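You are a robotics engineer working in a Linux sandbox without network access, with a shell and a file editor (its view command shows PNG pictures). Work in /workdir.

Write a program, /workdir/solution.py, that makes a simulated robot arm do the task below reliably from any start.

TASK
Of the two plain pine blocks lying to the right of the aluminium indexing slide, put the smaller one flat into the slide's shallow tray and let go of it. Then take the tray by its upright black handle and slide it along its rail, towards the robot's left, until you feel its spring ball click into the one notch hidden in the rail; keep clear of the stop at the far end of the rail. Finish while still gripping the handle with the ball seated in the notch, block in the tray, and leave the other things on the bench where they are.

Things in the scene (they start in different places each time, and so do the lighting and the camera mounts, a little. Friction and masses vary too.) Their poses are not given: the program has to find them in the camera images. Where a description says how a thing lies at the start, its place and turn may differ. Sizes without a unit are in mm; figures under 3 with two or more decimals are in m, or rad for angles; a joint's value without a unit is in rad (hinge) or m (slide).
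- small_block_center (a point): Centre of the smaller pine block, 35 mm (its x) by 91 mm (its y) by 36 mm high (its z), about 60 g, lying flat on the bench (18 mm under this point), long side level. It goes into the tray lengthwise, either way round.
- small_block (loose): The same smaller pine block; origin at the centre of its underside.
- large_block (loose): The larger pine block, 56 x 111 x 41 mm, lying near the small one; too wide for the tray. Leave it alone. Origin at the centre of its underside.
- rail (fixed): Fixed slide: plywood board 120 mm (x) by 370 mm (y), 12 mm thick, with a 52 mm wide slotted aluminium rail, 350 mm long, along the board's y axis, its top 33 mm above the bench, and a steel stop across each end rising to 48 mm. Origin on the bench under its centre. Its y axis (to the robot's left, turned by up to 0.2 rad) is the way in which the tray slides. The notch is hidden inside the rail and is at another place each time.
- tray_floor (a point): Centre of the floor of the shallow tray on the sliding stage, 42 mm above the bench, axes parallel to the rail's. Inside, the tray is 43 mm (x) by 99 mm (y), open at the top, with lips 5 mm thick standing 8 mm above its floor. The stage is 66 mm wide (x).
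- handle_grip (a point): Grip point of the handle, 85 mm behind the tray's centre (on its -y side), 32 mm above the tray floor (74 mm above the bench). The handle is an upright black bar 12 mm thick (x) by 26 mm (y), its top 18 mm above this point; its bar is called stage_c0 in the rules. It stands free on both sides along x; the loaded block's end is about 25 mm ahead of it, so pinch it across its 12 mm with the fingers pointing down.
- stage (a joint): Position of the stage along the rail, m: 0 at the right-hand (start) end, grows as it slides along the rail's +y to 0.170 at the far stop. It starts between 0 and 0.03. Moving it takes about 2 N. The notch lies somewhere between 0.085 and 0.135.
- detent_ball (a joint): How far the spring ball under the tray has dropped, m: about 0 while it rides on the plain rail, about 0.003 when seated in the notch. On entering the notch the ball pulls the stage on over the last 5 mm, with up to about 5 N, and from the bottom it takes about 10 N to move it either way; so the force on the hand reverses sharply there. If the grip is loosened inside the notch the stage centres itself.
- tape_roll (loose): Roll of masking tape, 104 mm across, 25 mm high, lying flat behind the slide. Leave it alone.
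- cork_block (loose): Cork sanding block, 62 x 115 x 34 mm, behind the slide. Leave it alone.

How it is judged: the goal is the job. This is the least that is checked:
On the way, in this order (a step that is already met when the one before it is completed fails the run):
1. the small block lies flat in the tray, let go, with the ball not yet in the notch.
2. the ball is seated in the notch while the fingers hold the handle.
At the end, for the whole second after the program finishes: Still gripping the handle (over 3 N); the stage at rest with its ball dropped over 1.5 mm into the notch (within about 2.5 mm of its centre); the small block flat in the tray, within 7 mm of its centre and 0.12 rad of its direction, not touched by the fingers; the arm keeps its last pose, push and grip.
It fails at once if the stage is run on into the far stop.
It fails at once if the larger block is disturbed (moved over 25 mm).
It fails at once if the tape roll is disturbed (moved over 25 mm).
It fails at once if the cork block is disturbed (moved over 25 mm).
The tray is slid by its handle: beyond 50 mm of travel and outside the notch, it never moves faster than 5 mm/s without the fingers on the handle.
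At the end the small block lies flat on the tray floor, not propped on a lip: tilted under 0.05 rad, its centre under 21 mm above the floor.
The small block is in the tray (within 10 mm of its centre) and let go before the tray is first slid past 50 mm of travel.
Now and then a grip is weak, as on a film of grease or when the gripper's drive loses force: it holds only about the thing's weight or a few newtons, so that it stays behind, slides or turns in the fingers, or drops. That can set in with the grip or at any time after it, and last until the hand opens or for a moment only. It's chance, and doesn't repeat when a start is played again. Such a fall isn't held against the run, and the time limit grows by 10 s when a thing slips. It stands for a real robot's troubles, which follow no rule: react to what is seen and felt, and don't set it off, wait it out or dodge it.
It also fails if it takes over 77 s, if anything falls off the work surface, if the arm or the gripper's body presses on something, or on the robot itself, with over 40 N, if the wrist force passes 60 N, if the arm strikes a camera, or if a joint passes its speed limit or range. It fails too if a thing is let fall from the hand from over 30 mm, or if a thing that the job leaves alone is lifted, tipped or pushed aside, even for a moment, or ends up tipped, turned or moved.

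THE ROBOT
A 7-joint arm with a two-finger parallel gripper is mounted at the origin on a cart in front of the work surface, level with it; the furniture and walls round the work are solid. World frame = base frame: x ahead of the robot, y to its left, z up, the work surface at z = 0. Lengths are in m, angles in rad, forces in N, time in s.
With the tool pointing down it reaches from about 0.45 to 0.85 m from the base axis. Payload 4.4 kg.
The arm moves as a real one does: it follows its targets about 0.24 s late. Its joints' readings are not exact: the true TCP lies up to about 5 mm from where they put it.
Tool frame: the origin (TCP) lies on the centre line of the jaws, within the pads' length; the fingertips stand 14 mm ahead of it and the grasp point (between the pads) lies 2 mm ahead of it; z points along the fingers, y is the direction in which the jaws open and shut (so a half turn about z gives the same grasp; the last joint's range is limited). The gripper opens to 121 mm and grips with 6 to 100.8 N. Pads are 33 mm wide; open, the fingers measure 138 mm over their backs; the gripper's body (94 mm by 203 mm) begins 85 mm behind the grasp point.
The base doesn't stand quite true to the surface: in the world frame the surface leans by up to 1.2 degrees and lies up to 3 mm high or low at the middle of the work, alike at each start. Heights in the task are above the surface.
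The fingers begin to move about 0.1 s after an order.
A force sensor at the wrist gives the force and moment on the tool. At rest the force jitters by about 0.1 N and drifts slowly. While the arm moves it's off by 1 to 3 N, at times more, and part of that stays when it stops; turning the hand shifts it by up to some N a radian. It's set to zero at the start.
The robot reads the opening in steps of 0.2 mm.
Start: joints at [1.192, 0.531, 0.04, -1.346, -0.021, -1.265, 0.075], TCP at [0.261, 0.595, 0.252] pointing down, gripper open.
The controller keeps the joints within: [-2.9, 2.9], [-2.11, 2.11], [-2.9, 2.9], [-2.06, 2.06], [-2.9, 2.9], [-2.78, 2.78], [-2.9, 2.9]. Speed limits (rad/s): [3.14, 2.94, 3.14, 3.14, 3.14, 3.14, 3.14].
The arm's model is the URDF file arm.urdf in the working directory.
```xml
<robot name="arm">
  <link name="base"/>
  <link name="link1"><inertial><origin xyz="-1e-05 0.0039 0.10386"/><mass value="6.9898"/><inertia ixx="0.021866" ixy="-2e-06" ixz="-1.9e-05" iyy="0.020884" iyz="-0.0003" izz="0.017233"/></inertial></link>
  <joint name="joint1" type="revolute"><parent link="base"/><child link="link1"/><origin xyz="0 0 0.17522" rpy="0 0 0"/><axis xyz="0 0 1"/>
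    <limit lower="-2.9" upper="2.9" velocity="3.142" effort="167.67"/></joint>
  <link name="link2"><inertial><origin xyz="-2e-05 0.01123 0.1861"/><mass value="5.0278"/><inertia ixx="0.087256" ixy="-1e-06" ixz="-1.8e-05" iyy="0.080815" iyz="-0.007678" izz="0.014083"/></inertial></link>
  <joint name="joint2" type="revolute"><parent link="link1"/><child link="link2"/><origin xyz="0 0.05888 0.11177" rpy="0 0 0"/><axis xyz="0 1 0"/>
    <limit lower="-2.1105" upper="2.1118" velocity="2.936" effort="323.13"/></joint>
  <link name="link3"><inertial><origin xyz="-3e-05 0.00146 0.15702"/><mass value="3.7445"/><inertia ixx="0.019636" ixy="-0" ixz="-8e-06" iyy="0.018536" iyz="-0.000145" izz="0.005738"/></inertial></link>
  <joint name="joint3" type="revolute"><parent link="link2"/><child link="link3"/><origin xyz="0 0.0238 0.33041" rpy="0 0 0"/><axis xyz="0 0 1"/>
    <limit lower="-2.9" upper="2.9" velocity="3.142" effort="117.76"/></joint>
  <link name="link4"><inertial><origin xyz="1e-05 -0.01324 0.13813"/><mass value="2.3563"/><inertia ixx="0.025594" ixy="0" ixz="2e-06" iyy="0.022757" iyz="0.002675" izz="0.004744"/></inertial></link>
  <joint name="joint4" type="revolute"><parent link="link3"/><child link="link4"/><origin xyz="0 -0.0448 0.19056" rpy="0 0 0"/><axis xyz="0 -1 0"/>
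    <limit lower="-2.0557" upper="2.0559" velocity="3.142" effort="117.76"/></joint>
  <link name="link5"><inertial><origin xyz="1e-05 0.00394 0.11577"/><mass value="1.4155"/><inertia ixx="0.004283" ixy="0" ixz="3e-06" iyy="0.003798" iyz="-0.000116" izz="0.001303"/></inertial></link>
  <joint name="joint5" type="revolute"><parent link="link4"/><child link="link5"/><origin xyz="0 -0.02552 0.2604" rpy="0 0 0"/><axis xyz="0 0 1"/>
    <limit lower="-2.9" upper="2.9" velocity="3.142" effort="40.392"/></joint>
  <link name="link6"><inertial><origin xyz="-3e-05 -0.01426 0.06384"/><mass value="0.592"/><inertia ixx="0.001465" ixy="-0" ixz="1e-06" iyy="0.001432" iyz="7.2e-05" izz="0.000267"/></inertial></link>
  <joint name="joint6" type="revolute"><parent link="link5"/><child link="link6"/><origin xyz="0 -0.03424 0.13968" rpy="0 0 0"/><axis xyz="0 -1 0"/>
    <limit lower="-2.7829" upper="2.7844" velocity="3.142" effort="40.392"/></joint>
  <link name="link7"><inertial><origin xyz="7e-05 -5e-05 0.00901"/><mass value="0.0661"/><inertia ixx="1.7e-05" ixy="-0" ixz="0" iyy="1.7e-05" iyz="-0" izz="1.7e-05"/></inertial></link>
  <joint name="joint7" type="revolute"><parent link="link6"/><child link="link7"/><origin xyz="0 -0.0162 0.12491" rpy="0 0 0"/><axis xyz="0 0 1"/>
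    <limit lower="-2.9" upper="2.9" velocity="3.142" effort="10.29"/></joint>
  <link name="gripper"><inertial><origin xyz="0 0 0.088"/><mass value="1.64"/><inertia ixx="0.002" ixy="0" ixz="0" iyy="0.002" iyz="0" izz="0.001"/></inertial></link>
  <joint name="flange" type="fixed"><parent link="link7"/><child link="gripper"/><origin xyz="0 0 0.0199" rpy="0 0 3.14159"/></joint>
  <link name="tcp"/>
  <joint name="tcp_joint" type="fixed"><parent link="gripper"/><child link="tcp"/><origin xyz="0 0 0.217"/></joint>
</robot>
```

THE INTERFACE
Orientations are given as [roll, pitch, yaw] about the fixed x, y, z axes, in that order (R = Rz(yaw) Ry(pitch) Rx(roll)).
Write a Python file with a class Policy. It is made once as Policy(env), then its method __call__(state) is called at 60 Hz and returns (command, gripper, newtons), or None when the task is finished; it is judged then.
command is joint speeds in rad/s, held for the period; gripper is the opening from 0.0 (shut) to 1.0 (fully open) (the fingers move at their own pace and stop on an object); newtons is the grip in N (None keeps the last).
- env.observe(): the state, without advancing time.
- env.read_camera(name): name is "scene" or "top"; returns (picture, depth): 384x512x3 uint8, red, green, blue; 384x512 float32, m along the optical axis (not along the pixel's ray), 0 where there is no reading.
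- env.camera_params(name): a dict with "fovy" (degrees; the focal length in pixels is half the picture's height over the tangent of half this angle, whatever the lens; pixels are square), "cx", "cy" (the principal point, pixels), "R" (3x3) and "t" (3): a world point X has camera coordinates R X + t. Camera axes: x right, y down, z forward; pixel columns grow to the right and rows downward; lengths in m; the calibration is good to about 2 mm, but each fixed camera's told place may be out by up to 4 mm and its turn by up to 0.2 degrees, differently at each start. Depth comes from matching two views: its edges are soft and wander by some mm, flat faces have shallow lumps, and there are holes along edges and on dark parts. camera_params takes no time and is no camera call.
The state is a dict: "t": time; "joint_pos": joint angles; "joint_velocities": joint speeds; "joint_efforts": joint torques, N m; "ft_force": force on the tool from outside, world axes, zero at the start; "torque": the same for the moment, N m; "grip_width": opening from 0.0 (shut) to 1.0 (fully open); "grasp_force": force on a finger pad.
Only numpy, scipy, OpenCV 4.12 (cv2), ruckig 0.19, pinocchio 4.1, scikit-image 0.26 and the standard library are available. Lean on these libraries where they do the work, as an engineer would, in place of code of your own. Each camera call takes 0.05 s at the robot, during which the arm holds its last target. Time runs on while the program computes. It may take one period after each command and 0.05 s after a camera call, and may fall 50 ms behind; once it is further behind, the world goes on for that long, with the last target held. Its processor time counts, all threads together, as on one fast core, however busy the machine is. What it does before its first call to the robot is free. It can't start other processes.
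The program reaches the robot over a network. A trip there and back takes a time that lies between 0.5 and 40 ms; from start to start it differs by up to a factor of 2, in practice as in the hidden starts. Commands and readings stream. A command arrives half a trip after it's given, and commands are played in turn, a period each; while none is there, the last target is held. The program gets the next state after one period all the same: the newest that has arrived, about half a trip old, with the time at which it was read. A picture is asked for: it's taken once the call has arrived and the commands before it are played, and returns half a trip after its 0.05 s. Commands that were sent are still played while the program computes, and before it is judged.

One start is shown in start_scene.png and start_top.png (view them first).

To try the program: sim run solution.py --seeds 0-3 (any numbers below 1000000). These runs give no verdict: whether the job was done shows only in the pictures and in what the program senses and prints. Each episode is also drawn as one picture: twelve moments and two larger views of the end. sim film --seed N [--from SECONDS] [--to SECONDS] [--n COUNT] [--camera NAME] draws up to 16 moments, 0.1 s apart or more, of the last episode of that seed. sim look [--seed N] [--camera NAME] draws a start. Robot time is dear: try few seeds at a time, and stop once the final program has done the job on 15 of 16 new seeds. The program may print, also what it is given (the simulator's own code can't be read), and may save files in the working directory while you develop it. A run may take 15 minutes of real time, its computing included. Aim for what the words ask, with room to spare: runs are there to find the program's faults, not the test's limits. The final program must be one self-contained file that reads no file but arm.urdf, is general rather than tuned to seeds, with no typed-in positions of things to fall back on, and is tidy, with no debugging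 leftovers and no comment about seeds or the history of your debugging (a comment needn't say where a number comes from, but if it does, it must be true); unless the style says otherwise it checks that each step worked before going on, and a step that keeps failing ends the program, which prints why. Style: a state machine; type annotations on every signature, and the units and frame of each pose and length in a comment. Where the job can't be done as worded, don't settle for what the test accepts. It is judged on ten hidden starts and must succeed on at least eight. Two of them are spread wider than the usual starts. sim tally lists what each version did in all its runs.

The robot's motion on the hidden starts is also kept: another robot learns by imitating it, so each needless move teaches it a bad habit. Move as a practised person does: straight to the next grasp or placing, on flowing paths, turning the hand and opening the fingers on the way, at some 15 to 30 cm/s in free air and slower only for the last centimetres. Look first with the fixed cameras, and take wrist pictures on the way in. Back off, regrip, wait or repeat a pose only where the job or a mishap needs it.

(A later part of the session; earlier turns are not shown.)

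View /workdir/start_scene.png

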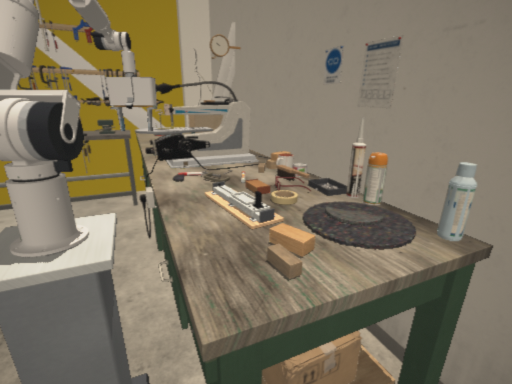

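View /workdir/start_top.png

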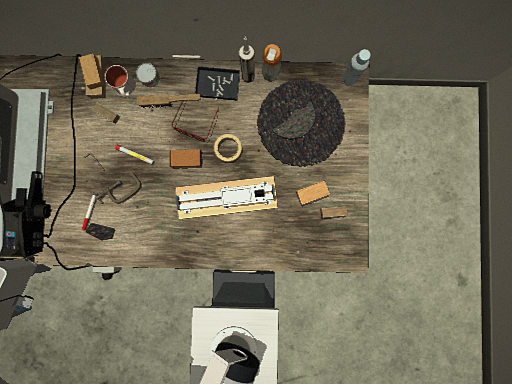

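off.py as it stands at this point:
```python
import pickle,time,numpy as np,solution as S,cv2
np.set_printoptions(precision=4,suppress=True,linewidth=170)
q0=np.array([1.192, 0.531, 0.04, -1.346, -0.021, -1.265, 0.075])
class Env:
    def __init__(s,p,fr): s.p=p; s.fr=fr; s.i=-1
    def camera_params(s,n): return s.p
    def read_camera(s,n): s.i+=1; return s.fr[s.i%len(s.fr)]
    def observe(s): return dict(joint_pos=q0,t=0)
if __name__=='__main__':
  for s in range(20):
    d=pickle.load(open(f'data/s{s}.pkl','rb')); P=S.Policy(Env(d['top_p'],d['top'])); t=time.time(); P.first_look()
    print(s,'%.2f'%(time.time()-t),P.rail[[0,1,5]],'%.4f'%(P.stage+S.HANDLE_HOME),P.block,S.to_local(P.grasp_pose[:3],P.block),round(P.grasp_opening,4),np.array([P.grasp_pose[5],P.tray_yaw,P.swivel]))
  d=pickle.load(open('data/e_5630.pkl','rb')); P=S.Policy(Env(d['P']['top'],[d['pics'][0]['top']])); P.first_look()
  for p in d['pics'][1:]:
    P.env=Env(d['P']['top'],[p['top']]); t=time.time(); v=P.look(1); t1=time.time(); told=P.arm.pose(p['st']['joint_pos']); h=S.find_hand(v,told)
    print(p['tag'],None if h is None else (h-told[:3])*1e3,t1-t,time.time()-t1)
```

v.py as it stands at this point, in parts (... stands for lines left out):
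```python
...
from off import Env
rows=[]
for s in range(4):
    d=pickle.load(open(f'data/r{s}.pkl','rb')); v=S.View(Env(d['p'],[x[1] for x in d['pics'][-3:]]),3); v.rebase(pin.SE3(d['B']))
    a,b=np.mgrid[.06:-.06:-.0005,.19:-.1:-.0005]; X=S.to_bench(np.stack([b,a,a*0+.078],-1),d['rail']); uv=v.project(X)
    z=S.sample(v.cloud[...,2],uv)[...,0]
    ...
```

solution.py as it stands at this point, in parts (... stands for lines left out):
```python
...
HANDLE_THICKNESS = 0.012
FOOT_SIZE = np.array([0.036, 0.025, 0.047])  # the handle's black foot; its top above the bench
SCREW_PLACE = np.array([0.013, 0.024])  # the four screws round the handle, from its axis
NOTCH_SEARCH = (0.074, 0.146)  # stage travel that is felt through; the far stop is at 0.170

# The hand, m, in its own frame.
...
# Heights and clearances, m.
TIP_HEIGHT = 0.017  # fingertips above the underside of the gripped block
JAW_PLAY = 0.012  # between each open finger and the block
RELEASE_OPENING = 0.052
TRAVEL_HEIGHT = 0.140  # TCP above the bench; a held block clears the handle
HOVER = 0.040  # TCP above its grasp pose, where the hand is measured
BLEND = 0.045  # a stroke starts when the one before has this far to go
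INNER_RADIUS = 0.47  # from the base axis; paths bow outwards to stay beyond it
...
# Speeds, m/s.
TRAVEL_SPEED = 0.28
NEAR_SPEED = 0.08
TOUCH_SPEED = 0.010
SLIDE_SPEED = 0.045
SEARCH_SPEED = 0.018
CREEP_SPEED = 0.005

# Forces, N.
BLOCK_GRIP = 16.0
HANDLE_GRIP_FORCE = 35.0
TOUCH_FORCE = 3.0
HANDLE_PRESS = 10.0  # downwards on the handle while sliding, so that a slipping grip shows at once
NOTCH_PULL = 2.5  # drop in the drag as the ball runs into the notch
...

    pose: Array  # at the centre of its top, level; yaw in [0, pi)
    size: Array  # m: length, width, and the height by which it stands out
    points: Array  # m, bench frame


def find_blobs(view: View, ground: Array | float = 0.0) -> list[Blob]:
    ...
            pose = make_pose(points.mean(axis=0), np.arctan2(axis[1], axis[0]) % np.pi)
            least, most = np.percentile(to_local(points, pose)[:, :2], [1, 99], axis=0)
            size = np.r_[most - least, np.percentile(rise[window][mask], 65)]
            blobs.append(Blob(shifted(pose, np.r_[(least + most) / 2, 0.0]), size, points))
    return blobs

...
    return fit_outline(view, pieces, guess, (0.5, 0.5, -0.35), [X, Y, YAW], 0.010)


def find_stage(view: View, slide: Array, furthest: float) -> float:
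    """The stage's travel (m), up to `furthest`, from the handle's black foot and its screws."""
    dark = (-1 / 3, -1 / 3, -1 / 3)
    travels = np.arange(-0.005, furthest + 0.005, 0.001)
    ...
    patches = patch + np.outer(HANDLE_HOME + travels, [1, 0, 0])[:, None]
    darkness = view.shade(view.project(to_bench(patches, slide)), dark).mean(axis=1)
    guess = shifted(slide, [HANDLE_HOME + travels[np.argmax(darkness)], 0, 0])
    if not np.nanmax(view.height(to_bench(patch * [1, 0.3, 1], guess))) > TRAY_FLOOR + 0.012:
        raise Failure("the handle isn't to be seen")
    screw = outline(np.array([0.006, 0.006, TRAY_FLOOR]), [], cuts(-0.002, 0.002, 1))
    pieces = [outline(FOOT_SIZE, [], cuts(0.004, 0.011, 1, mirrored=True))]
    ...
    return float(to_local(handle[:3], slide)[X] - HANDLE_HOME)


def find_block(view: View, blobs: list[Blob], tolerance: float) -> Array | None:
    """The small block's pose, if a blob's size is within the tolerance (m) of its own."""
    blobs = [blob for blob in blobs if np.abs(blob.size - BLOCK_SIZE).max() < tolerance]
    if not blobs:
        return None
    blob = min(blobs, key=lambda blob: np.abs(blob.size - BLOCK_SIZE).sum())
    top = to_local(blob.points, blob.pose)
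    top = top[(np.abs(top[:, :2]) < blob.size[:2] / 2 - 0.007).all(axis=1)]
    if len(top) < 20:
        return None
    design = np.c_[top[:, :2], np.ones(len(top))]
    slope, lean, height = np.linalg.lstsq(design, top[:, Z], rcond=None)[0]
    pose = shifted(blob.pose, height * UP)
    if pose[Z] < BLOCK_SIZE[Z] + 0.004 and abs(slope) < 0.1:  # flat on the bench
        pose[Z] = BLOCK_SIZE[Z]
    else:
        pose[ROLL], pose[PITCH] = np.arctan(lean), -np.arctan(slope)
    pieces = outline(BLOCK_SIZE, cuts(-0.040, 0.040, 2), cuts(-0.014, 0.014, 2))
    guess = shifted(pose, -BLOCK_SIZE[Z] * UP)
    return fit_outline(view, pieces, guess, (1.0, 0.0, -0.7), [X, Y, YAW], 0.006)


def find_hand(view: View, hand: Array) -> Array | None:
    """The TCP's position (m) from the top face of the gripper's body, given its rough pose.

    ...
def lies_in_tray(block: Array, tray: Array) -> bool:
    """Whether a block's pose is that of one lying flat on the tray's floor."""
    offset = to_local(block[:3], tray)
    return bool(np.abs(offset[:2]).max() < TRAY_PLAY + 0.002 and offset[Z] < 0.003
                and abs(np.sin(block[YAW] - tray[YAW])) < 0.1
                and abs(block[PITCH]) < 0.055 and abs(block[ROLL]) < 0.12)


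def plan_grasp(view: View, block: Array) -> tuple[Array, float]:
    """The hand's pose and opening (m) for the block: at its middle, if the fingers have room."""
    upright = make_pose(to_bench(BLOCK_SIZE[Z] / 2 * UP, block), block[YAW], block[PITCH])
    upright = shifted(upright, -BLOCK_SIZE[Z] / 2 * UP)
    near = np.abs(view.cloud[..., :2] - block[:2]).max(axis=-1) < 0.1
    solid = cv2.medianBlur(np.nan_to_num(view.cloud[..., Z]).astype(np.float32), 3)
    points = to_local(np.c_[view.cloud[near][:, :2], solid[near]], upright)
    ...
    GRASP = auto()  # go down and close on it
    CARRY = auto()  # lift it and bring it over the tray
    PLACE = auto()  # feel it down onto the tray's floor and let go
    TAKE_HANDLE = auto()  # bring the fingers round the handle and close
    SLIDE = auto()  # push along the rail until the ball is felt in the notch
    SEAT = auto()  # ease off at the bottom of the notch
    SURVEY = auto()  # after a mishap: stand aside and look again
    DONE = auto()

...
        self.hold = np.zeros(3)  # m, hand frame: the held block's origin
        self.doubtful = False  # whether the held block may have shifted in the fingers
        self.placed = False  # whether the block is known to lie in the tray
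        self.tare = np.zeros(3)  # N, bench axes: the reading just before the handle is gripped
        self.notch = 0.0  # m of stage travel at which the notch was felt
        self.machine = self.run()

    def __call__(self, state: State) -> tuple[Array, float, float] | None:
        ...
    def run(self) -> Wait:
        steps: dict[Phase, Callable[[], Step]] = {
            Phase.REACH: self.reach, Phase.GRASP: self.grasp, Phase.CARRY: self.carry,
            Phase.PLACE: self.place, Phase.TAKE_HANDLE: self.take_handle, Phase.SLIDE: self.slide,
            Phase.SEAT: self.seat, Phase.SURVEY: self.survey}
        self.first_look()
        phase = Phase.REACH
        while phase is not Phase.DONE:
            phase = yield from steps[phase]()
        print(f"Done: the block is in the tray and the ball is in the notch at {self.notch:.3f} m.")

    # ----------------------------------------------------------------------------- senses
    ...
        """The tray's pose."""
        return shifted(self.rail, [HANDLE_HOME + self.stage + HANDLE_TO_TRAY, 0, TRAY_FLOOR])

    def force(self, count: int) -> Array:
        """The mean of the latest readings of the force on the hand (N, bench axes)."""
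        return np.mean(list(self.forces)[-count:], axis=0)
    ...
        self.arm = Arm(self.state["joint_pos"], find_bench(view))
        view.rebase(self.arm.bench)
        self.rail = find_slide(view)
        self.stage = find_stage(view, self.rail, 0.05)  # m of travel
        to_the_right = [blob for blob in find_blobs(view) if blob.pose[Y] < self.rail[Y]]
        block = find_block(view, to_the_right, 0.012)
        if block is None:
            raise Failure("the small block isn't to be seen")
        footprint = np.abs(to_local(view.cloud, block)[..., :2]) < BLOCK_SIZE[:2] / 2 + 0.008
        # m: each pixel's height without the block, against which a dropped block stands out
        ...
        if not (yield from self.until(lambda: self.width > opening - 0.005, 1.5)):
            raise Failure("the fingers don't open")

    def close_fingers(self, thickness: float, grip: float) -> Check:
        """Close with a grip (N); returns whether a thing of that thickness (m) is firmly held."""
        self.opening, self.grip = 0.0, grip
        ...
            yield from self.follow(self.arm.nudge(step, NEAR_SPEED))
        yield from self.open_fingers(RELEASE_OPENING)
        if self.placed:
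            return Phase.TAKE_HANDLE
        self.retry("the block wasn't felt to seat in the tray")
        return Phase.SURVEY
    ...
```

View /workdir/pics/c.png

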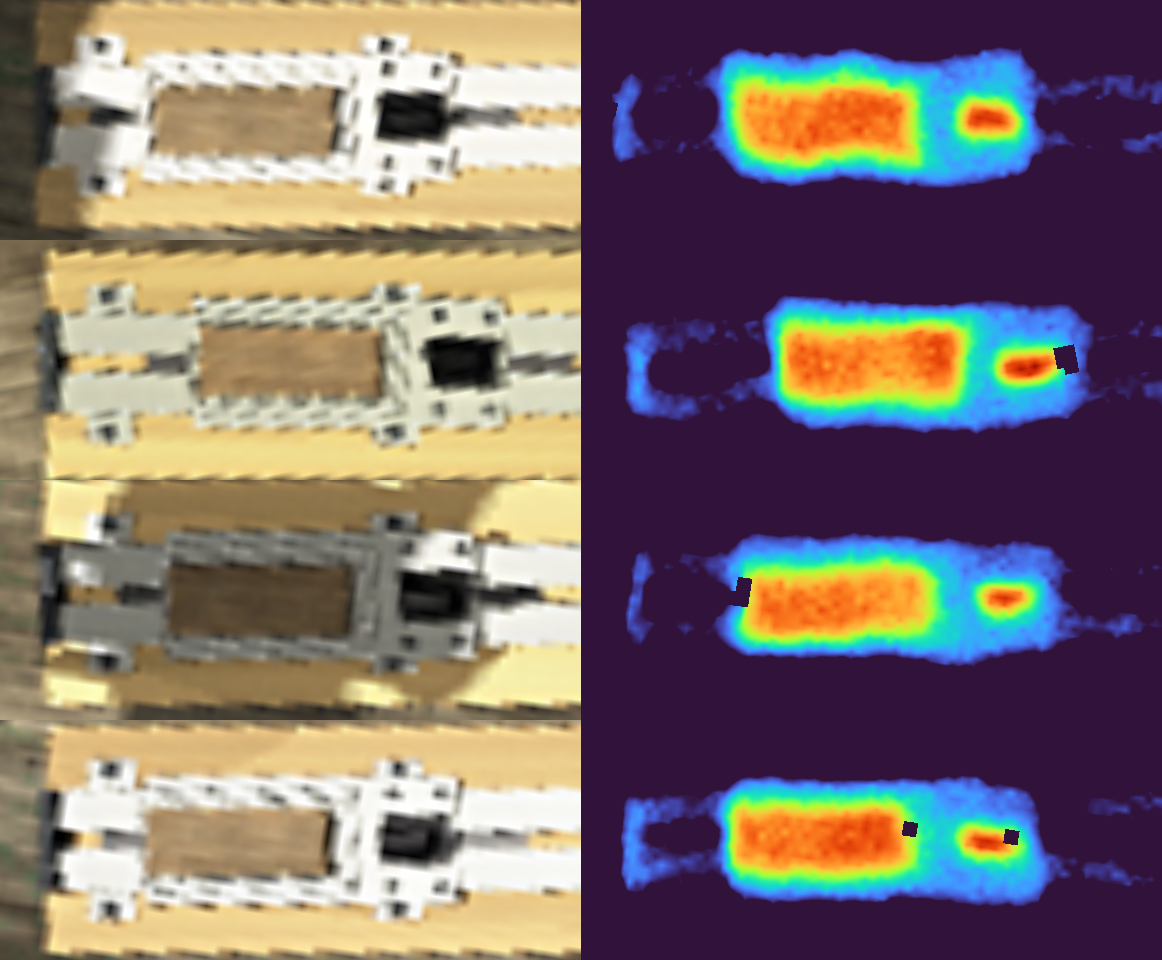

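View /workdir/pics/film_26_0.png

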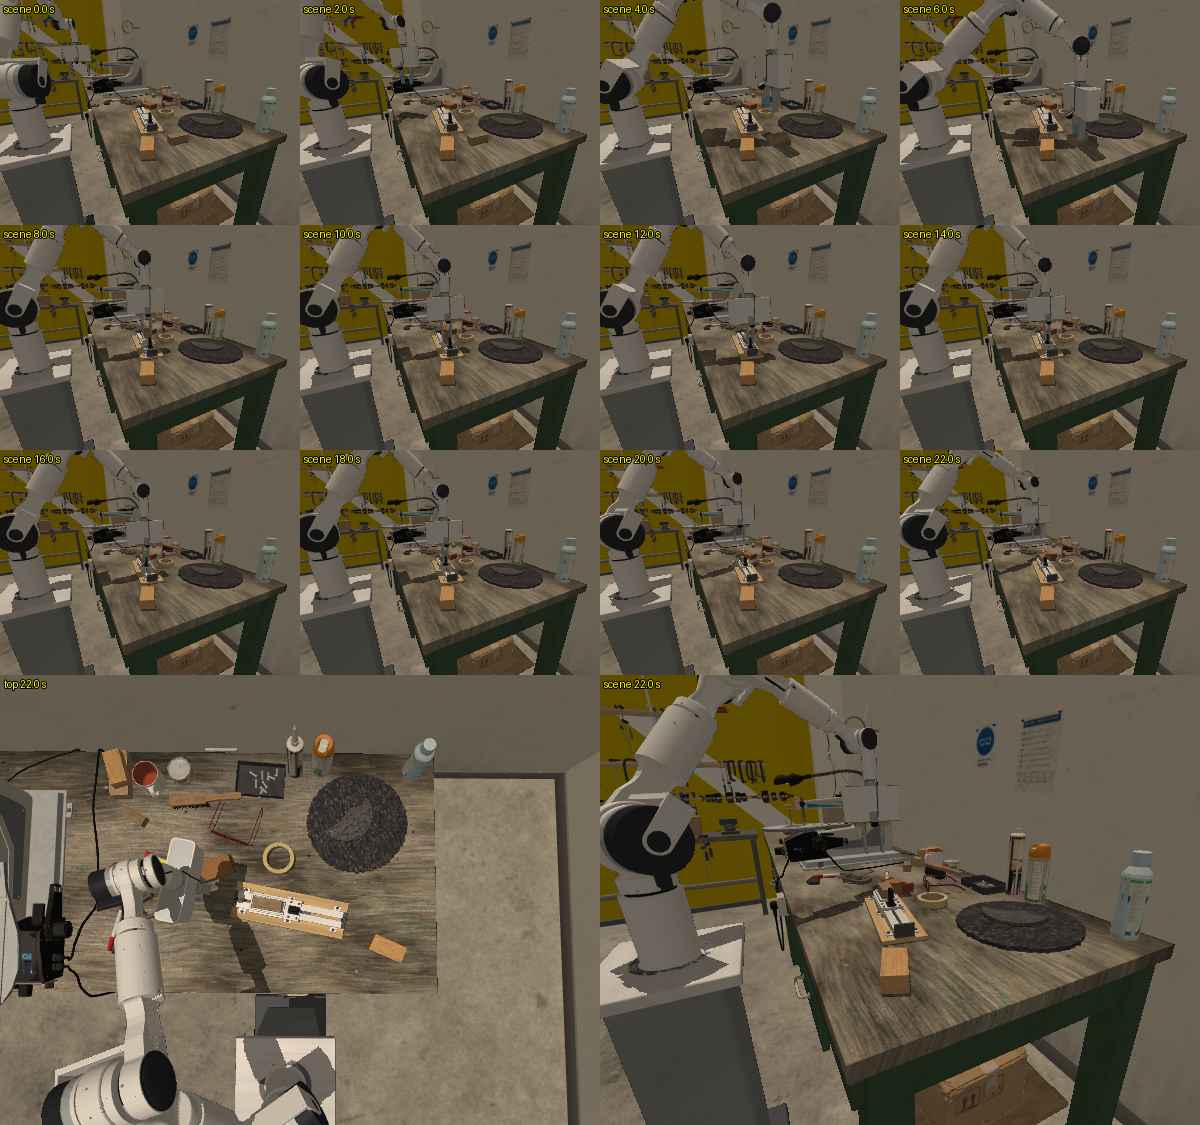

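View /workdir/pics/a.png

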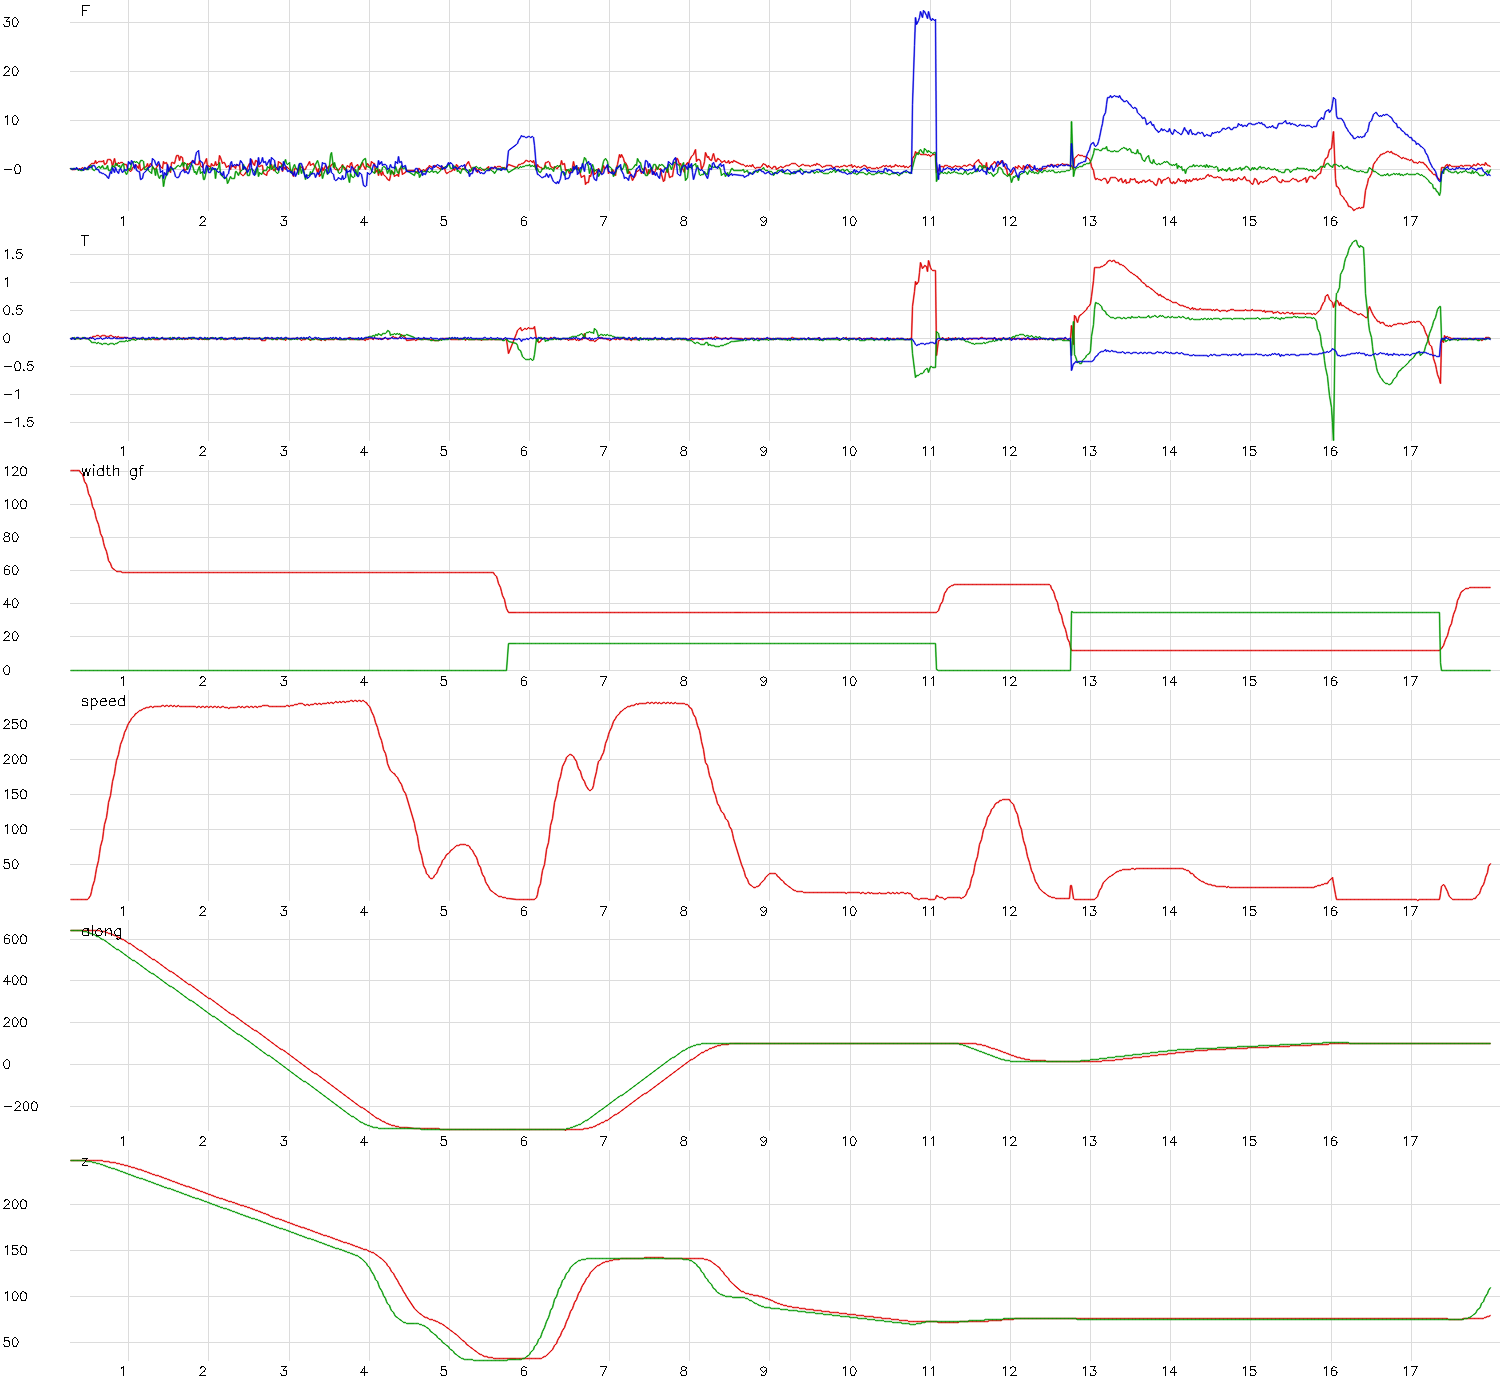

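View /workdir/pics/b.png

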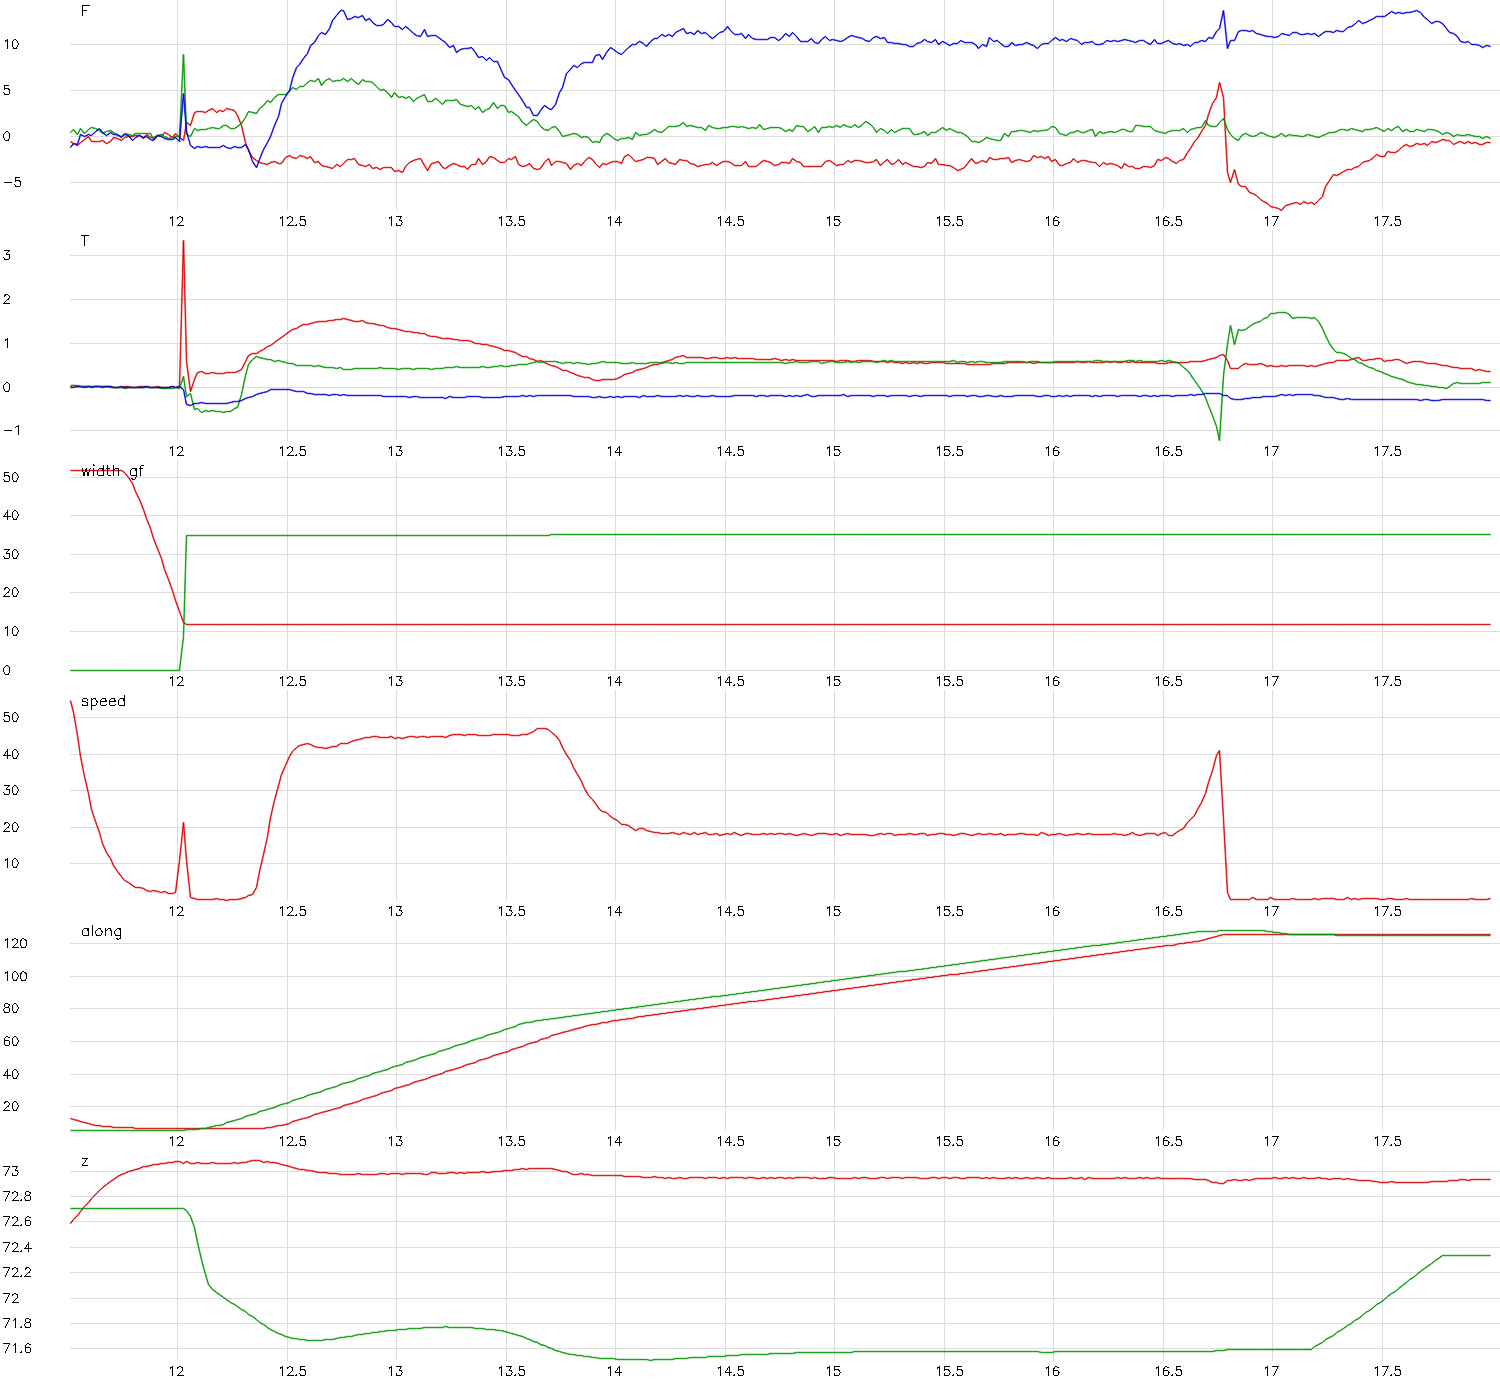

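```bash
cd /workdir; cat > ed.py <<'E'
import re
s=open('solution.py').read()
def rep(a,b):
    global s
    assert s.count(a)==1,(s.count(a),a); s=s.replace(a,b)
def between(a,b,new):
    global s
    i=s.index(a); j=s.index(b,i) if b else len(s); s=s[:i]+new+s[j:]
rep("TOUCH_SPEED = 0.010","TOUCH_SPEED = 0.008")
rep("SEARCH_SPEED = 0.018","SEARCH_SPEED = 0.016")
rep("BLOCK_GRIP = 16.0","BLOCK_GRIP = 13.0  # light, so that the block slips in the fingers before it is pressed hard")
rep("TOUCH_FORCE = 3.0","TOUCH_FORCE = 2.2")
rep("NOTCH_SEARCH = (0.074, 0.146)","NOTCH_SEARCH = (0.074, 0.148)")
rep("far side\n","far side; half that after a pull\n")
between("def find_block(","def find_hand(",'''def find_block(view: View, blobs: list[Blob], tolerance: float) -> Array | None:
    """The small block's pose, if a blob's size is within the tolerance (m) of its own."""
    blobs = [blob for blob in blobs if np.abs(blob.size - BLOCK_SIZE).max() < tolerance]
    if not blobs:
        return None
    top = min(blobs, key=lambda blob: np.abs(blob.size - BLOCK_SIZE).sum()).pose  # of its top face
    pieces = outline(BLOCK_SIZE * [1, 1, 0], cuts(-0.040, 0.040, 2), cuts(-0.014, 0.014, 2))
    along, across = np.meshgrid(np.linspace(-0.030, 0.030, 17), np.linspace(-0.005, 0.005, 3))
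    spine = np.c_[along.ravel(), across.ravel(), np.zeros(along.size)]  # clear of the soft edges
    for reach in (0.006, 0.002):
        top = fit_outline(view, pieces, top, (1.0, 0.0, -0.9), [X, Y, YAW], reach)
        heights = view.height(to_bench(spine, top))
        known = np.isfinite(heights)
        if known.sum() < 15:
            return None
        slope, height = np.polyfit(spine[known, X], heights[known], 1)
        if height < BLOCK_SIZE[Z] + 0.005 and abs(slope) < 0.1:  # flat on the bench
            slope, height = 0.0, BLOCK_SIZE[Z]
        top[Z], top[PITCH] = height, -np.arcsin(np.clip(slope, -0.7, 0.7))
    return shifted(top, -BLOCK_SIZE[Z] * UP)


''')
rep("""TRAY_PLAY + 0.002 and offset[Z] < 0.003
                and abs(np.sin(block[YAW] - tray[YAW])) < 0.1
                and abs(block[PITCH]) < 0.055 and abs(block[ROLL]) < 0.12)""","""TRAY_PLAY + 0.002 and offset[Z] < 0.002
                and abs(np.sin(block[YAW] - tray[YAW])) < 0.1 and abs(block[PITCH]) < 0.06)""")
rep("""    upright = make_pose(to_bench(BLOCK_SIZE[Z] / 2 * UP, block), block[YAW], block[PITCH])
    upright = shifted(upright, -BLOCK_SIZE[Z] / 2 * UP)
""","")
s=s.replace("upright","block")
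rep("    points: Array  # m, bench frame\n","")
rep("size, points))","size))")
rep('''furthest: float) -> float:
    """The stage's travel (m), up to `furthest`, from the handle's black foot and its screws."""''','''furthest: float) -> float | None:
    """The stage's travel (m), up to `furthest`, if the handle's black foot is to be seen."""''')
rep('''    if not np.nanmax(view.height(to_bench(patch * [1, 0.3, 1], guess))) > TRAY_FLOOR + 0.012:
        raise Failure("the handle isn't to be seen")''','''    heights = view.height(to_bench(patch * [1, 0.3, 1], guess))  # the bar may leave holes
    if (heights < TRAY_FLOOR + 0.012).all() or (heights > TRAVEL_HEIGHT).any():
        return None''')
rep('''        self.stage = find_stage(view, self.rail, 0.05)  # m of travel
''','''        stage = find_stage(view, self.rail, 0.05)
        if stage is None:
            raise Failure("the handle isn't to be seen")
        self.stage = stage  # m of travel
''')
rep('''        self.notch = 0.0  # m of stage travel at which the notch was felt
''','')
rep("in the notch at {self.notch:.3f} m.","in the notch at {self.stage:.3f} m.")
between("    def close_fingers(",None,'''    def close_fingers(self, thickness: float, grip: float, opening: float) -> Check:
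        """Grip (N) a thing of some thickness (m); a weak grip is opened (m) and taken again.

        Returns whether the thing is in the fingers.
        """
        while True:
            self.opening, self.grip = 0.0, grip
            yield from self.until(lambda: self.width < thickness + 0.008, 0.8)
            self.tare = self.force(6)
            if (yield from self.until(lambda: self.firm(thickness), 0.5)):
                return True
            if not self.holds(thickness):
                return False
            self.retry("the grip is weak")
            yield from self.open_fingers(opening)

    def draw_back(self, direction: Array, place: float) -> Wait:
        """Stop, and quickly take back the lead that the target has over the lagging arm.

        `place` (m) is where the told TCP shall come to rest, along a unit direction.
        """
        self.arm.halt()
        self.arm.drift = (place - self.arm.target[:3] @ direction) / (4 * PERIOD) * direction
        yield from self.pause(4 * PERIOD)
        self.arm.halt()

    # ----------------------------------------------------------------------------- the block

    def reach(self) -> Step:
        self.opening = self.grasp_opening / FULL_OPENING
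        hover = shifted(self.grasp_pose, HOVER * UP)
        above = hover.copy()
        above[Z] = max(TRAVEL_HEIGHT, hover[Z] + 0.02)
        yield from self.follow(self.move(above, TRAVEL_SPEED), 1.5 * BLEND)
        yield from self.follow(self.move(hover, TRAVEL_SPEED), 0.004)
        correction = self.arm.nudge(-self.measure_hand(), NEAR_SPEED)
        if self.grasp_opening < BLOCK_SIZE[Y] + 1.9 * JAW_PLAY:  # little room: line up first
            yield from self.follow(correction)
        return Phase.GRASP

    def grasp(self) -> Step:
        free = self.force(12)
        descent = self.move(self.grasp_pose, NEAR_SPEED if self.on_bench else NEAR_SPEED / 4)
        if not (yield from self.follow(descent, sound=lambda: self.force(2)[Z] - free[Z] < 8.0)):
            self.retry("the fingers met something on the way down to the block")
            yield from self.draw_back(UP, self.told[Z] + 0.002)
            return Phase.SURVEY
        yield from self.arrive(0.004)
        if not (yield from self.close_fingers(BLOCK_SIZE[Y], BLOCK_GRIP, self.grasp_opening)):
            self.retry("the fingers missed the block")
            return Phase.SURVEY
        self.measure_hand()
        self.hold = to_local(self.block[:3], self.hand) * [1, 0, 1]  # the jaws centre it across
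        self.doubtful = False
        return Phase.CARRY

    def keeps_block(self) -> bool:
        """Whether the block is still in the fingers; notes it if the grip is weak."""
        self.doubtful |= not self.firm(BLOCK_SIZE[Y])
        return self.holds(BLOCK_SIZE[Y])

    def over_tray(self, height: float) -> Array:
        """The hand's pose that has the held block at a height (m) over the tray's floor."""
        return shifted(make_pose(self.tray[:3] + height * UP, self.tray_yaw), -self.hold)

    def carry(self) -> Step:
        lift = self.rise(max(TRAVEL_HEIGHT, self.hand[Z] + 0.06))
        if not (yield from self.follow(lift, 1.2 * BLEND, lambda: self.firm(BLOCK_SIZE[Y]))):
            return Phase.SET_BACK
        for goal, blend in ((self.over_tray(CARRY_HEIGHT - TRAY_FLOOR), BLEND),
                            (self.over_tray(LIP_HEIGHT + 0.016), 0.002)):
            if not (yield from self.follow(self.move(goal, TRAVEL_SPEED), blend, self.keeps_block)):
                return Phase.SET_BACK
        return Phase.PLACE

    def set_back(self) -> Step:
        self.retry("the grip on the block gave way")
        if not (yield from self.until(lambda: not self.holds(BLOCK_SIZE[Y]), 0.3)):
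            down = self.move(self.grasp_pose, NEAR_SPEED / 2)
            if (yield from self.follow(down, sound=self.keeps_block)):
                yield from self.arrive(0.002)
        left_at = to_local(self.hand[:3], self.grasp_pose)  # m, where hand and block part
        yield from self.open_fingers(self.grasp_opening)
        if not self.on_bench or np.hypot(*left_at[:2]) > 0.003 or left_at[Z] > 0.03:
            return Phase.SURVEY
        if self.hand[Z] > self.grasp_pose[Z] + HOVER:  # the block still lies where it lay
            hover = shifted(self.grasp_pose, HOVER * UP)
            yield from self.follow(self.move(hover, TRAVEL_SPEED), 0.004)
        return Phase.GRASP

    def place(self) -> Step:
        self.arm.drift = -TOUCH_SPEED * UP
        yield from self.pause(0.1)
        self.arm.nudge(-self.measure_hand() * [1, 1, 0], NEAR_SPEED)
        floor = self.over_tray(0.0)[Z] - self.bias[Z]  # m: the told TCP's height on touching down
        self.arm.nudge(min(floor + LIP_HEIGHT + 0.006 - self.arm.goal()[Z], 0.0) * UP, 0.03)
        aside = np.zeros(3)  # m, rail axes: how far the block has been moved from where it was aimed
        for attempt in range(MAX_TRIES + 1):
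            touch = yield from self.touch_down(floor - 0.004)
            if touch is None or self.doubtful:
                break
            height, contact = touch[0] - floor, touch[1]
            self.placed = height < LIP_HEIGHT / 2
            bearing = np.abs(contact) > 0.6 * BLOCK_SIZE[:2] / 2
            if self.placed or height > 1.5 * LIP_HEIGHT or not bearing.any() or attempt == MAX_TRIES:
                break
            # On a lip: step away from each edge that bears on it; in the end go back to the aim.
            print(f"{self.state['t']:.1f} s: the block met a lip; stepping aside.")
            step = np.r_[-0.8 * TRAY_PLAY * np.sign(contact) * bearing, 0.0]
            step = step if attempt < MAX_TRIES - 1 else -aside
            aside = aside + step
            yield from self.follow(self.arm.nudge(0.003 * UP, NEAR_SPEED), 0.001)
            yield from self.follow(self.arm.nudge(rotation(self.rail) @ step, NEAR_SPEED))
        yield from self.open_fingers(RELEASE_OPENING)
        if self.placed:
            return Phase.TAKE_HANDLE
        self.retry("the block wasn't felt to seat in the tray")
        return Phase.SURVEY

    def touch_down(self, lowest: float) -> Generator[None, None, tuple[float, Array] | None]:
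        """Lower the block until it bears on something, but not below a told TCP height (m).

        Returns the told height of the touch, and where the block bore (m along and across the
        rail, from the block's centre); or None if nothing was felt or the block was lost.
        """
        self.arm.drift = -TOUCH_SPEED * UP
        recent = deque([self.wrench()] * 16, maxlen=16)
        while np.min(np.array(recent)[-2:, Z]) - np.median(recent, axis=0)[Z] < TOUCH_FORCE:
            if self.arm.target[Z] < lowest - 0.002 or not self.keeps_block():
                yield from self.draw_back(UP, self.told[Z])
                return None
            yield from self.tick()
            recent.append(self.wrench())
        height = self.told[Z]
        yield from self.draw_back(UP, height)
        force, moment = np.split(self.wrench() - np.median(recent, axis=0), 2)
        lever = PLATE_SIZE[Z] - self.hold[Z]  # m from the sensor down to the block's underside
        contact = np.array([-moment[Y] - lever * force[X], moment[X] - lever * force[Y]])
        centre = (rotation(self.told) @ self.hold) @ rotation(self.rail)
        return height, contact / max(force[Z], 1.0) - centre[:2]

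    # ---------------------------------------------------------------------------- the handle

    def handle_pose(self) -> Array:
        """The hand's pose on the handle: pads a little behind its middle, clear of the block."""
        spot = to_bench([HANDLE_HOME + self.stage - 0.002, 0, HANDLE_GRIP + 0.002], self.rail)
        return make_pose(spot, self.tray_yaw)

    def reach_handle(self) -> Step:
        yield from self.follow(self.move(self.handle_pose(), 0.15))
        yield from self.arrive(0.004)
        return Phase.GRIP_HANDLE

    def grip_handle(self) -> Step:
        if (yield from self.close_fingers(HANDLE_THICKNESS, HANDLE_GRIP_FORCE, HANDLE_OPENING)):
            return Phase.SLIDE
        self.retry("the fingers missed the handle")
        return Phase.SURVEY

    def rail_force(self) -> Array:
        """The handle's force on the hand (N), in the rail's axes."""
        return (self.force(2) - self.tare) @ rotation(self.rail)

    def guide(self, speed: float, press: float) -> None:
        """Drive along the rail (m/s), yielding to it sideways and pressing down on it (N)."""
        force = self.rail_force()
        sideways = np.clip(3e-4 * force[Y], -0.005, 0.005)
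        upwards = np.clip(1e-4 * (force[Z] - press), -0.002, 0.002)
        self.arm.drift = rotation(self.rail) @ np.array([speed, sideways, upwards])

    def slide(self) -> Step:
        along = rotation(self.rail)[:, X]
        zero = self.told[:3] @ along - self.stage  # m: the told TCP along the rail at travel 0
        heading = -1 if self.stage > NOTCH_SEARCH[1] - 0.008 else 1  # back only from past the notch
        end = NOTCH_SEARCH[heading > 0]
        drags = deque([3.0] * 10, maxlen=40)  # N
        trail = deque([(self.stage, self.told[Z])] * 20, maxlen=20)  # m: travel, told height
        pressed_at = self.stage  # m of travel at which the grip last bore the press
        creep_from = self.stage if self.stage > NOTCH_SEARCH[0] else np.inf  # m; it may be seated
        speed, wall = 0.0, NOTCH_WALL
        self.arm.nudge(-0.0005 * UP, NEAR_SPEED)
        while True:
            self.stage = self.told[:3] @ along - zero
            lead = self.arm.target[:3] @ along - zero  # m: the target's travel
            force = self.rail_force()
            if force[Z] > HANDLE_PRESS / 2:
                pressed_at = self.stage
            slipping = force[Z] < HANDLE_PRESS / 2 and trail[0][1] - self.told[Z] > 0.0004
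            if slipping or not self.firm(HANDLE_THICKNESS):
                self.retry("the grip on the handle gave way")
                if slipping:
                    self.stage += np.clip(pressed_at - self.stage, -0.015, 0.015)
                yield from self.draw_back(along, zero + self.stage)
                yield from self.arrive(0.002)
                yield from self.open_fingers(HANDLE_OPENING)
                return Phase.GRIP_HANDLE
            resistance = -heading * force[X]
            extra = resistance - np.median(drags)
            searching = self.stage > NOTCH_SEARCH[0] - 0.004
            if searching and extra > wall:
                yield from self.draw_back(along, zero + self.stage)
                return Phase.SEAT
            if resistance > 20.0 or heading * (lead - end) > 0:
                self.retry("the tray jammed" if resistance > 20.0 else "no notch was felt")
                yield from self.draw_back(along, zero + self.stage)
                return Phase.SURVEY
            if abs(self.stage - trail[-6][0]) / (6 * PERIOD) > SEARCH_SPEED / 2:  # under way
                drags.append(resistance)
                if searching and extra < -NOTCH_PULL:
                    creep_from, wall = self.stage, NOTCH_WALL / 2
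            if abs(self.stage - creep_from) < 0.006:
                speed = CREEP_SPEED
            else:
                wanted = SLIDE_SPEED if lead < NOTCH_SEARCH[0] - 0.004 else SEARCH_SPEED
                speed += np.clip(wanted - speed, -0.2 * PERIOD, 0.2 * PERIOD)
                wall = NOTCH_WALL
            trail.append((self.stage, self.told[Z]))
            self.guide(heading * speed, HANDLE_PRESS)
            yield from self.tick()

    def seat(self) -> Step:
        along = rotation(self.rail)[:, X]
        bottom = self.told[:3] @ along  # m: the told TCP along the rail when the notch held it
        self.arm.nudge(0.0005 * UP, NEAR_SPEED)
        yield from self.pause(0.25)
        for _ in range(round(0.5 / PERIOD)):
            self.guide(np.clip(5e-4 * self.rail_force()[X], -0.003, 0.003), 0.0)
            yield from self.tick()
        self.arm.halt()
        yield from self.pause(0.2)
        if abs(self.told[:3] @ along - bottom) > 0.002:
            self.retry("the stage didn't stay in the notch")
            return Phase.SURVEY
        if not self.firm(HANDLE_THICKNESS):
            self.retry("the grip on the handle gave way")
            yield from self.open_fingers(HANDLE_OPENING)
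            return Phase.GRIP_HANDLE
        return Phase.DONE

    # ----------------------------------------------------------------------- after a mishap

    def survey(self) -> Step:
        if self.state["grasp_force"] > 1.0 or self.width < HANDLE_OPENING:
            yield from self.open_fingers(min(max(RELEASE_OPENING, self.width + 0.012), FULL_OPENING))
        aside = make_pose(to_bench([0.2, 0, 0], self.tray), self.tray_yaw)  # out of the picture
        aside[Z] = TRAVEL_HEIGHT + 0.02
        yield from self.follow(self.rise(aside[Z]), BLEND / 2)
        yield from self.follow(self.move(aside, TRAVEL_SPEED))
        view = self.look(3)
        stage = find_stage(view, self.rail, self.stage + 0.02)
        self.stage = self.stage if stage is None else stage
        block = find_block(view, find_blobs(view, self.ground), 0.025)
        if block is None:
            raise Failure("the block isn't to be seen lying anywhere")
        if self.placed:  # felt to be flat already; the picture need only show it still there
            self.placed = np.abs(to_local(block[:3], self.tray)).max() < 2 * TRAY_PLAY
        else:
            self.placed = lies_in_tray(block, self.tray)
        if not self.placed:
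            self.plan(view, block)
            return Phase.REACH
        above = self.handle_pose()
        above[Z] = TRAVEL_HEIGHT
        yield from self.follow(self.move(above, TRAVEL_SPEED), BLEND / 2)
        return Phase.REACH_HANDLE
''')
s=s.replace("Phase.TAKE_HANDLE\n        self.retry","Phase.REACH_HANDLE\n        self.retry")
rep('''    TAKE_HANDLE = auto()  # bring the fingers round the handle and close
''','''    REACH_HANDLE = auto()  # bring the open fingers round the handle
    GRIP_HANDLE = auto()  # close on it
''')
rep('''    SURVEY = auto()''','''    SET_BACK = auto()  # after the grip on the block gave way: get ready to take it again
    SURVEY = auto()''')
rep('''Phase.PLACE: self.place, Phase.TAKE_HANDLE: self.take_handle, Phase.SLIDE: self.slide,
            Phase.SEAT: self.seat, Phase.SURVEY: self.survey}''','''Phase.PLACE: self.place, Phase.REACH_HANDLE: self.reach_handle,
            Phase.GRIP_HANDLE: self.grip_handle, Phase.SLIDE: self.slide, Phase.SEAT: self.seat,
            Phase.SET_BACK: self.set_back, Phase.SURVEY: self.survey}''')
rep('''RELEASE_OPENING = 0.052
TRAVEL_HEIGHT = 0.140  # TCP above the bench; a held block clears the handle
''','''RELEASE_OPENING = 0.052  # on letting go of the block
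HANDLE_OPENING = 0.028  # between two grips of the handle
TRAVEL_HEIGHT = 0.140  # TCP above the bench
CARRY_HEIGHT = TRAVEL_HEIGHT - TIP_DROP - TIP_HEIGHT  # the held block's underside; clears the handle
''')
rep("the reading just before the handle is gripped","the reading just before the latest grip")
rep('''    def force(self, count''','''    @property
    def on_bench(self) -> bool:
        """Whether the block was last seen flat on the bench."""
        return self.block[Z] < 0.001

    def wrench(self) -> Array:
        """Force (N) and moment (N m) on the hand, in the rail's axes."""
        axes = self.arm.bench.rotation @ rotation(self.rail)
        return np.r_[self.state["ft_force"] @ axes, self.state["torque"] @ axes]

    def force(self, count''')
open('solution.py','w').write(s)
E
python3 ed.py; sed -i 's/take_handle/reach_handle grip_handle set_back/' dbg_tail.py; OMP_NUM_THREADS=1 python3 off.py | head -20 | cut -c1-120
cat > v.py <<'E'
import pickle,numpy as np,cv2,solution as S,pinocchio as pin,sys
from off import Env
np.set_printoptions(precision=2)
for s in sys.argv[1:]:
    d=pickle.load(open(f'data/r{s}.pkl','rb')); P=S.Policy(Env(d['p'],[x[1] for x in d['pics'][:2]])); P.first_look()
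    P.env=Env(d['p'],[x[1] for x in d['pics'][-3:]]); v=P.look(3); P.stage=S.find_stage(v,P.rail,.17); b=S.find_block(v,S.find_blobs(v,P.ground),.025)
    print(s,S.to_local(b[:3],P.tray)*1e3,b[4],b[5]-P.rail[5],S.lies_in_tray(b,P.tray))
E
python3 v.py 0 1 2 3
```

```text
0 0.11 [ 0.5631 -0.0083  1.3757] -0.1338 [ 0.5955 -0.3095  0.      0.     -0.      3.0974] [0.    0.    0.031] 0.059 [-0
1 0.11 [0.4138 0.1156 1.7492] -0.1221 [ 0.5161 -0.3263  0.      0.     -0.      1.191 ] [0.    0.    0.031] 0.059 [ 1.19
2 0.10 [0.5908 0.0685 1.407 ] -0.1171 [ 0.5442 -0.202   0.      0.     -0.      2.441 ] [0.    0.    0.031] 0.059 [-0.70
3 0.10 [0.5418 0.1345 1.4083] -0.1240 [ 0.4696 -0.3846  0.      0.     -0.      2.3523] [0.    0.    0.031] 0.059 [-0.78
4 0.10 [0.5081 0.1353 1.6233] -0.1180 [ 0.4089 -0.197   0.      0.     -0.      1.0025] [0.    0.    0.031] 0.059 [ 1.00
5 0.09 [0.5834 0.0914 1.4834] -0.1199 [ 0.5882 -0.214   0.      0.     -0.      0.2673] [0.    0.    0.031] 0.059 [ 0.26
6 0.09 [ 0.4967 -0.0095  1.5235] -0.1279 [ 0.6232 -0.3262  0.      0.     -0.      1.3709] [0.    0.    0.031] 0.059 [ 1
7 0.10 [0.4637 0.1457 1.462 ] -0.1302 [ 0.4636 -0.3885  0.      0.     -0.      1.352 ] [0.    0.    0.031] 0.059 [ 1.35
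8 0.10 [0.4172 0.0778 1.6843] -0.1398 [ 0.5374 -0.4078  0.      0.     -0.      0.0729] [0.    0.    0.031] 0.059 [ 0.07
9 0.10 [0.4753 0.1439 1.6806] -0.1180 [ 0.5736 -0.261   0.      0.     -0.      1.0031] [0.    0.    0.031] 0.059 [ 1.00
10 0.09 [ 0.517  -0.0447  1.6033] -0.1400 [ 0.5576 -0.3781  0.      0.     -0.      1.6996] [0.    0.    0.031] 0.059 [ 
11 0.10 [0.5815 0.0367 1.3828] -0.1269 [ 0.4551 -0.3696  0.      0.     -0.      2.0231] [0.    0.    0.031] 0.059 [-1.1
12 0.12 [0.4316 0.0191 1.4403] -0.1169 [ 0.5355 -0.2583  0.      0.     -0.      0.3286] [0.    0.    0.031] 0.059 [ 0.3
13 0.10 [0.5033 0.0677 1.4749] -0.1150 [ 0.5018 -0.2824  0.      0.     -0.      0.3179] [0.    0.    0.031] 0.059 [ 0.3
14 0.11 [0.4207 0.0796 1.6727] -0.1430 [ 0.5362 -0.2083  0.      0.     -0.      0.7996] [0.    0.    0.031] 0.059 [ 0.7
15 0.10 [0.6223 0.0806 1.6396] -0.1280 [ 0.4037 -0.2909  0.      0.     -0.      0.2878] [0.    0.    0.031] 0.059 [ 0.2
16 0.11 [0.4457 0.1579 1.5079] -0.1339 [ 0.4852 -0.2646  0.      0.     -0.      0.6292] [0.    0.    0.031] 0.059 [ 0.6
17 0.12 [ 0.4342 -0.0564  1.5202] -0.1199 [ 0.4846 -0.343   0.      0.     -0.      2.2357] [0.    0.    0.031] 0.059 [-
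18 0.12 [0.63   0.1178 1.4061] -0.1410 [ 0.3563 -0.2909  0.      0.     -0.      2.0163] [0.    0.    0.031] 0.059 [-1.1
19 0.11 [0.5964 0.1123 1.3975] -0.1281 [ 0.4554 -0.3856  0.      0.     -0.      2.4434] [0.    0.    0.031] 0.059 [-0.6
0 [-3.   -0.76 -1.87] 0.05450532057769584 0.014845045272136925 True
1 [ 0.15 -0.71 -2.95] -0.022578018242260568 0.008826350303335673 True
2 [ 2.92 -0.41 -3.06] -0.051646549559759454 -0.013581135564666669 True
3 [-2.03 -0.51 -0.99] 0.07201759282878462 -0.001518574493971414 False
```

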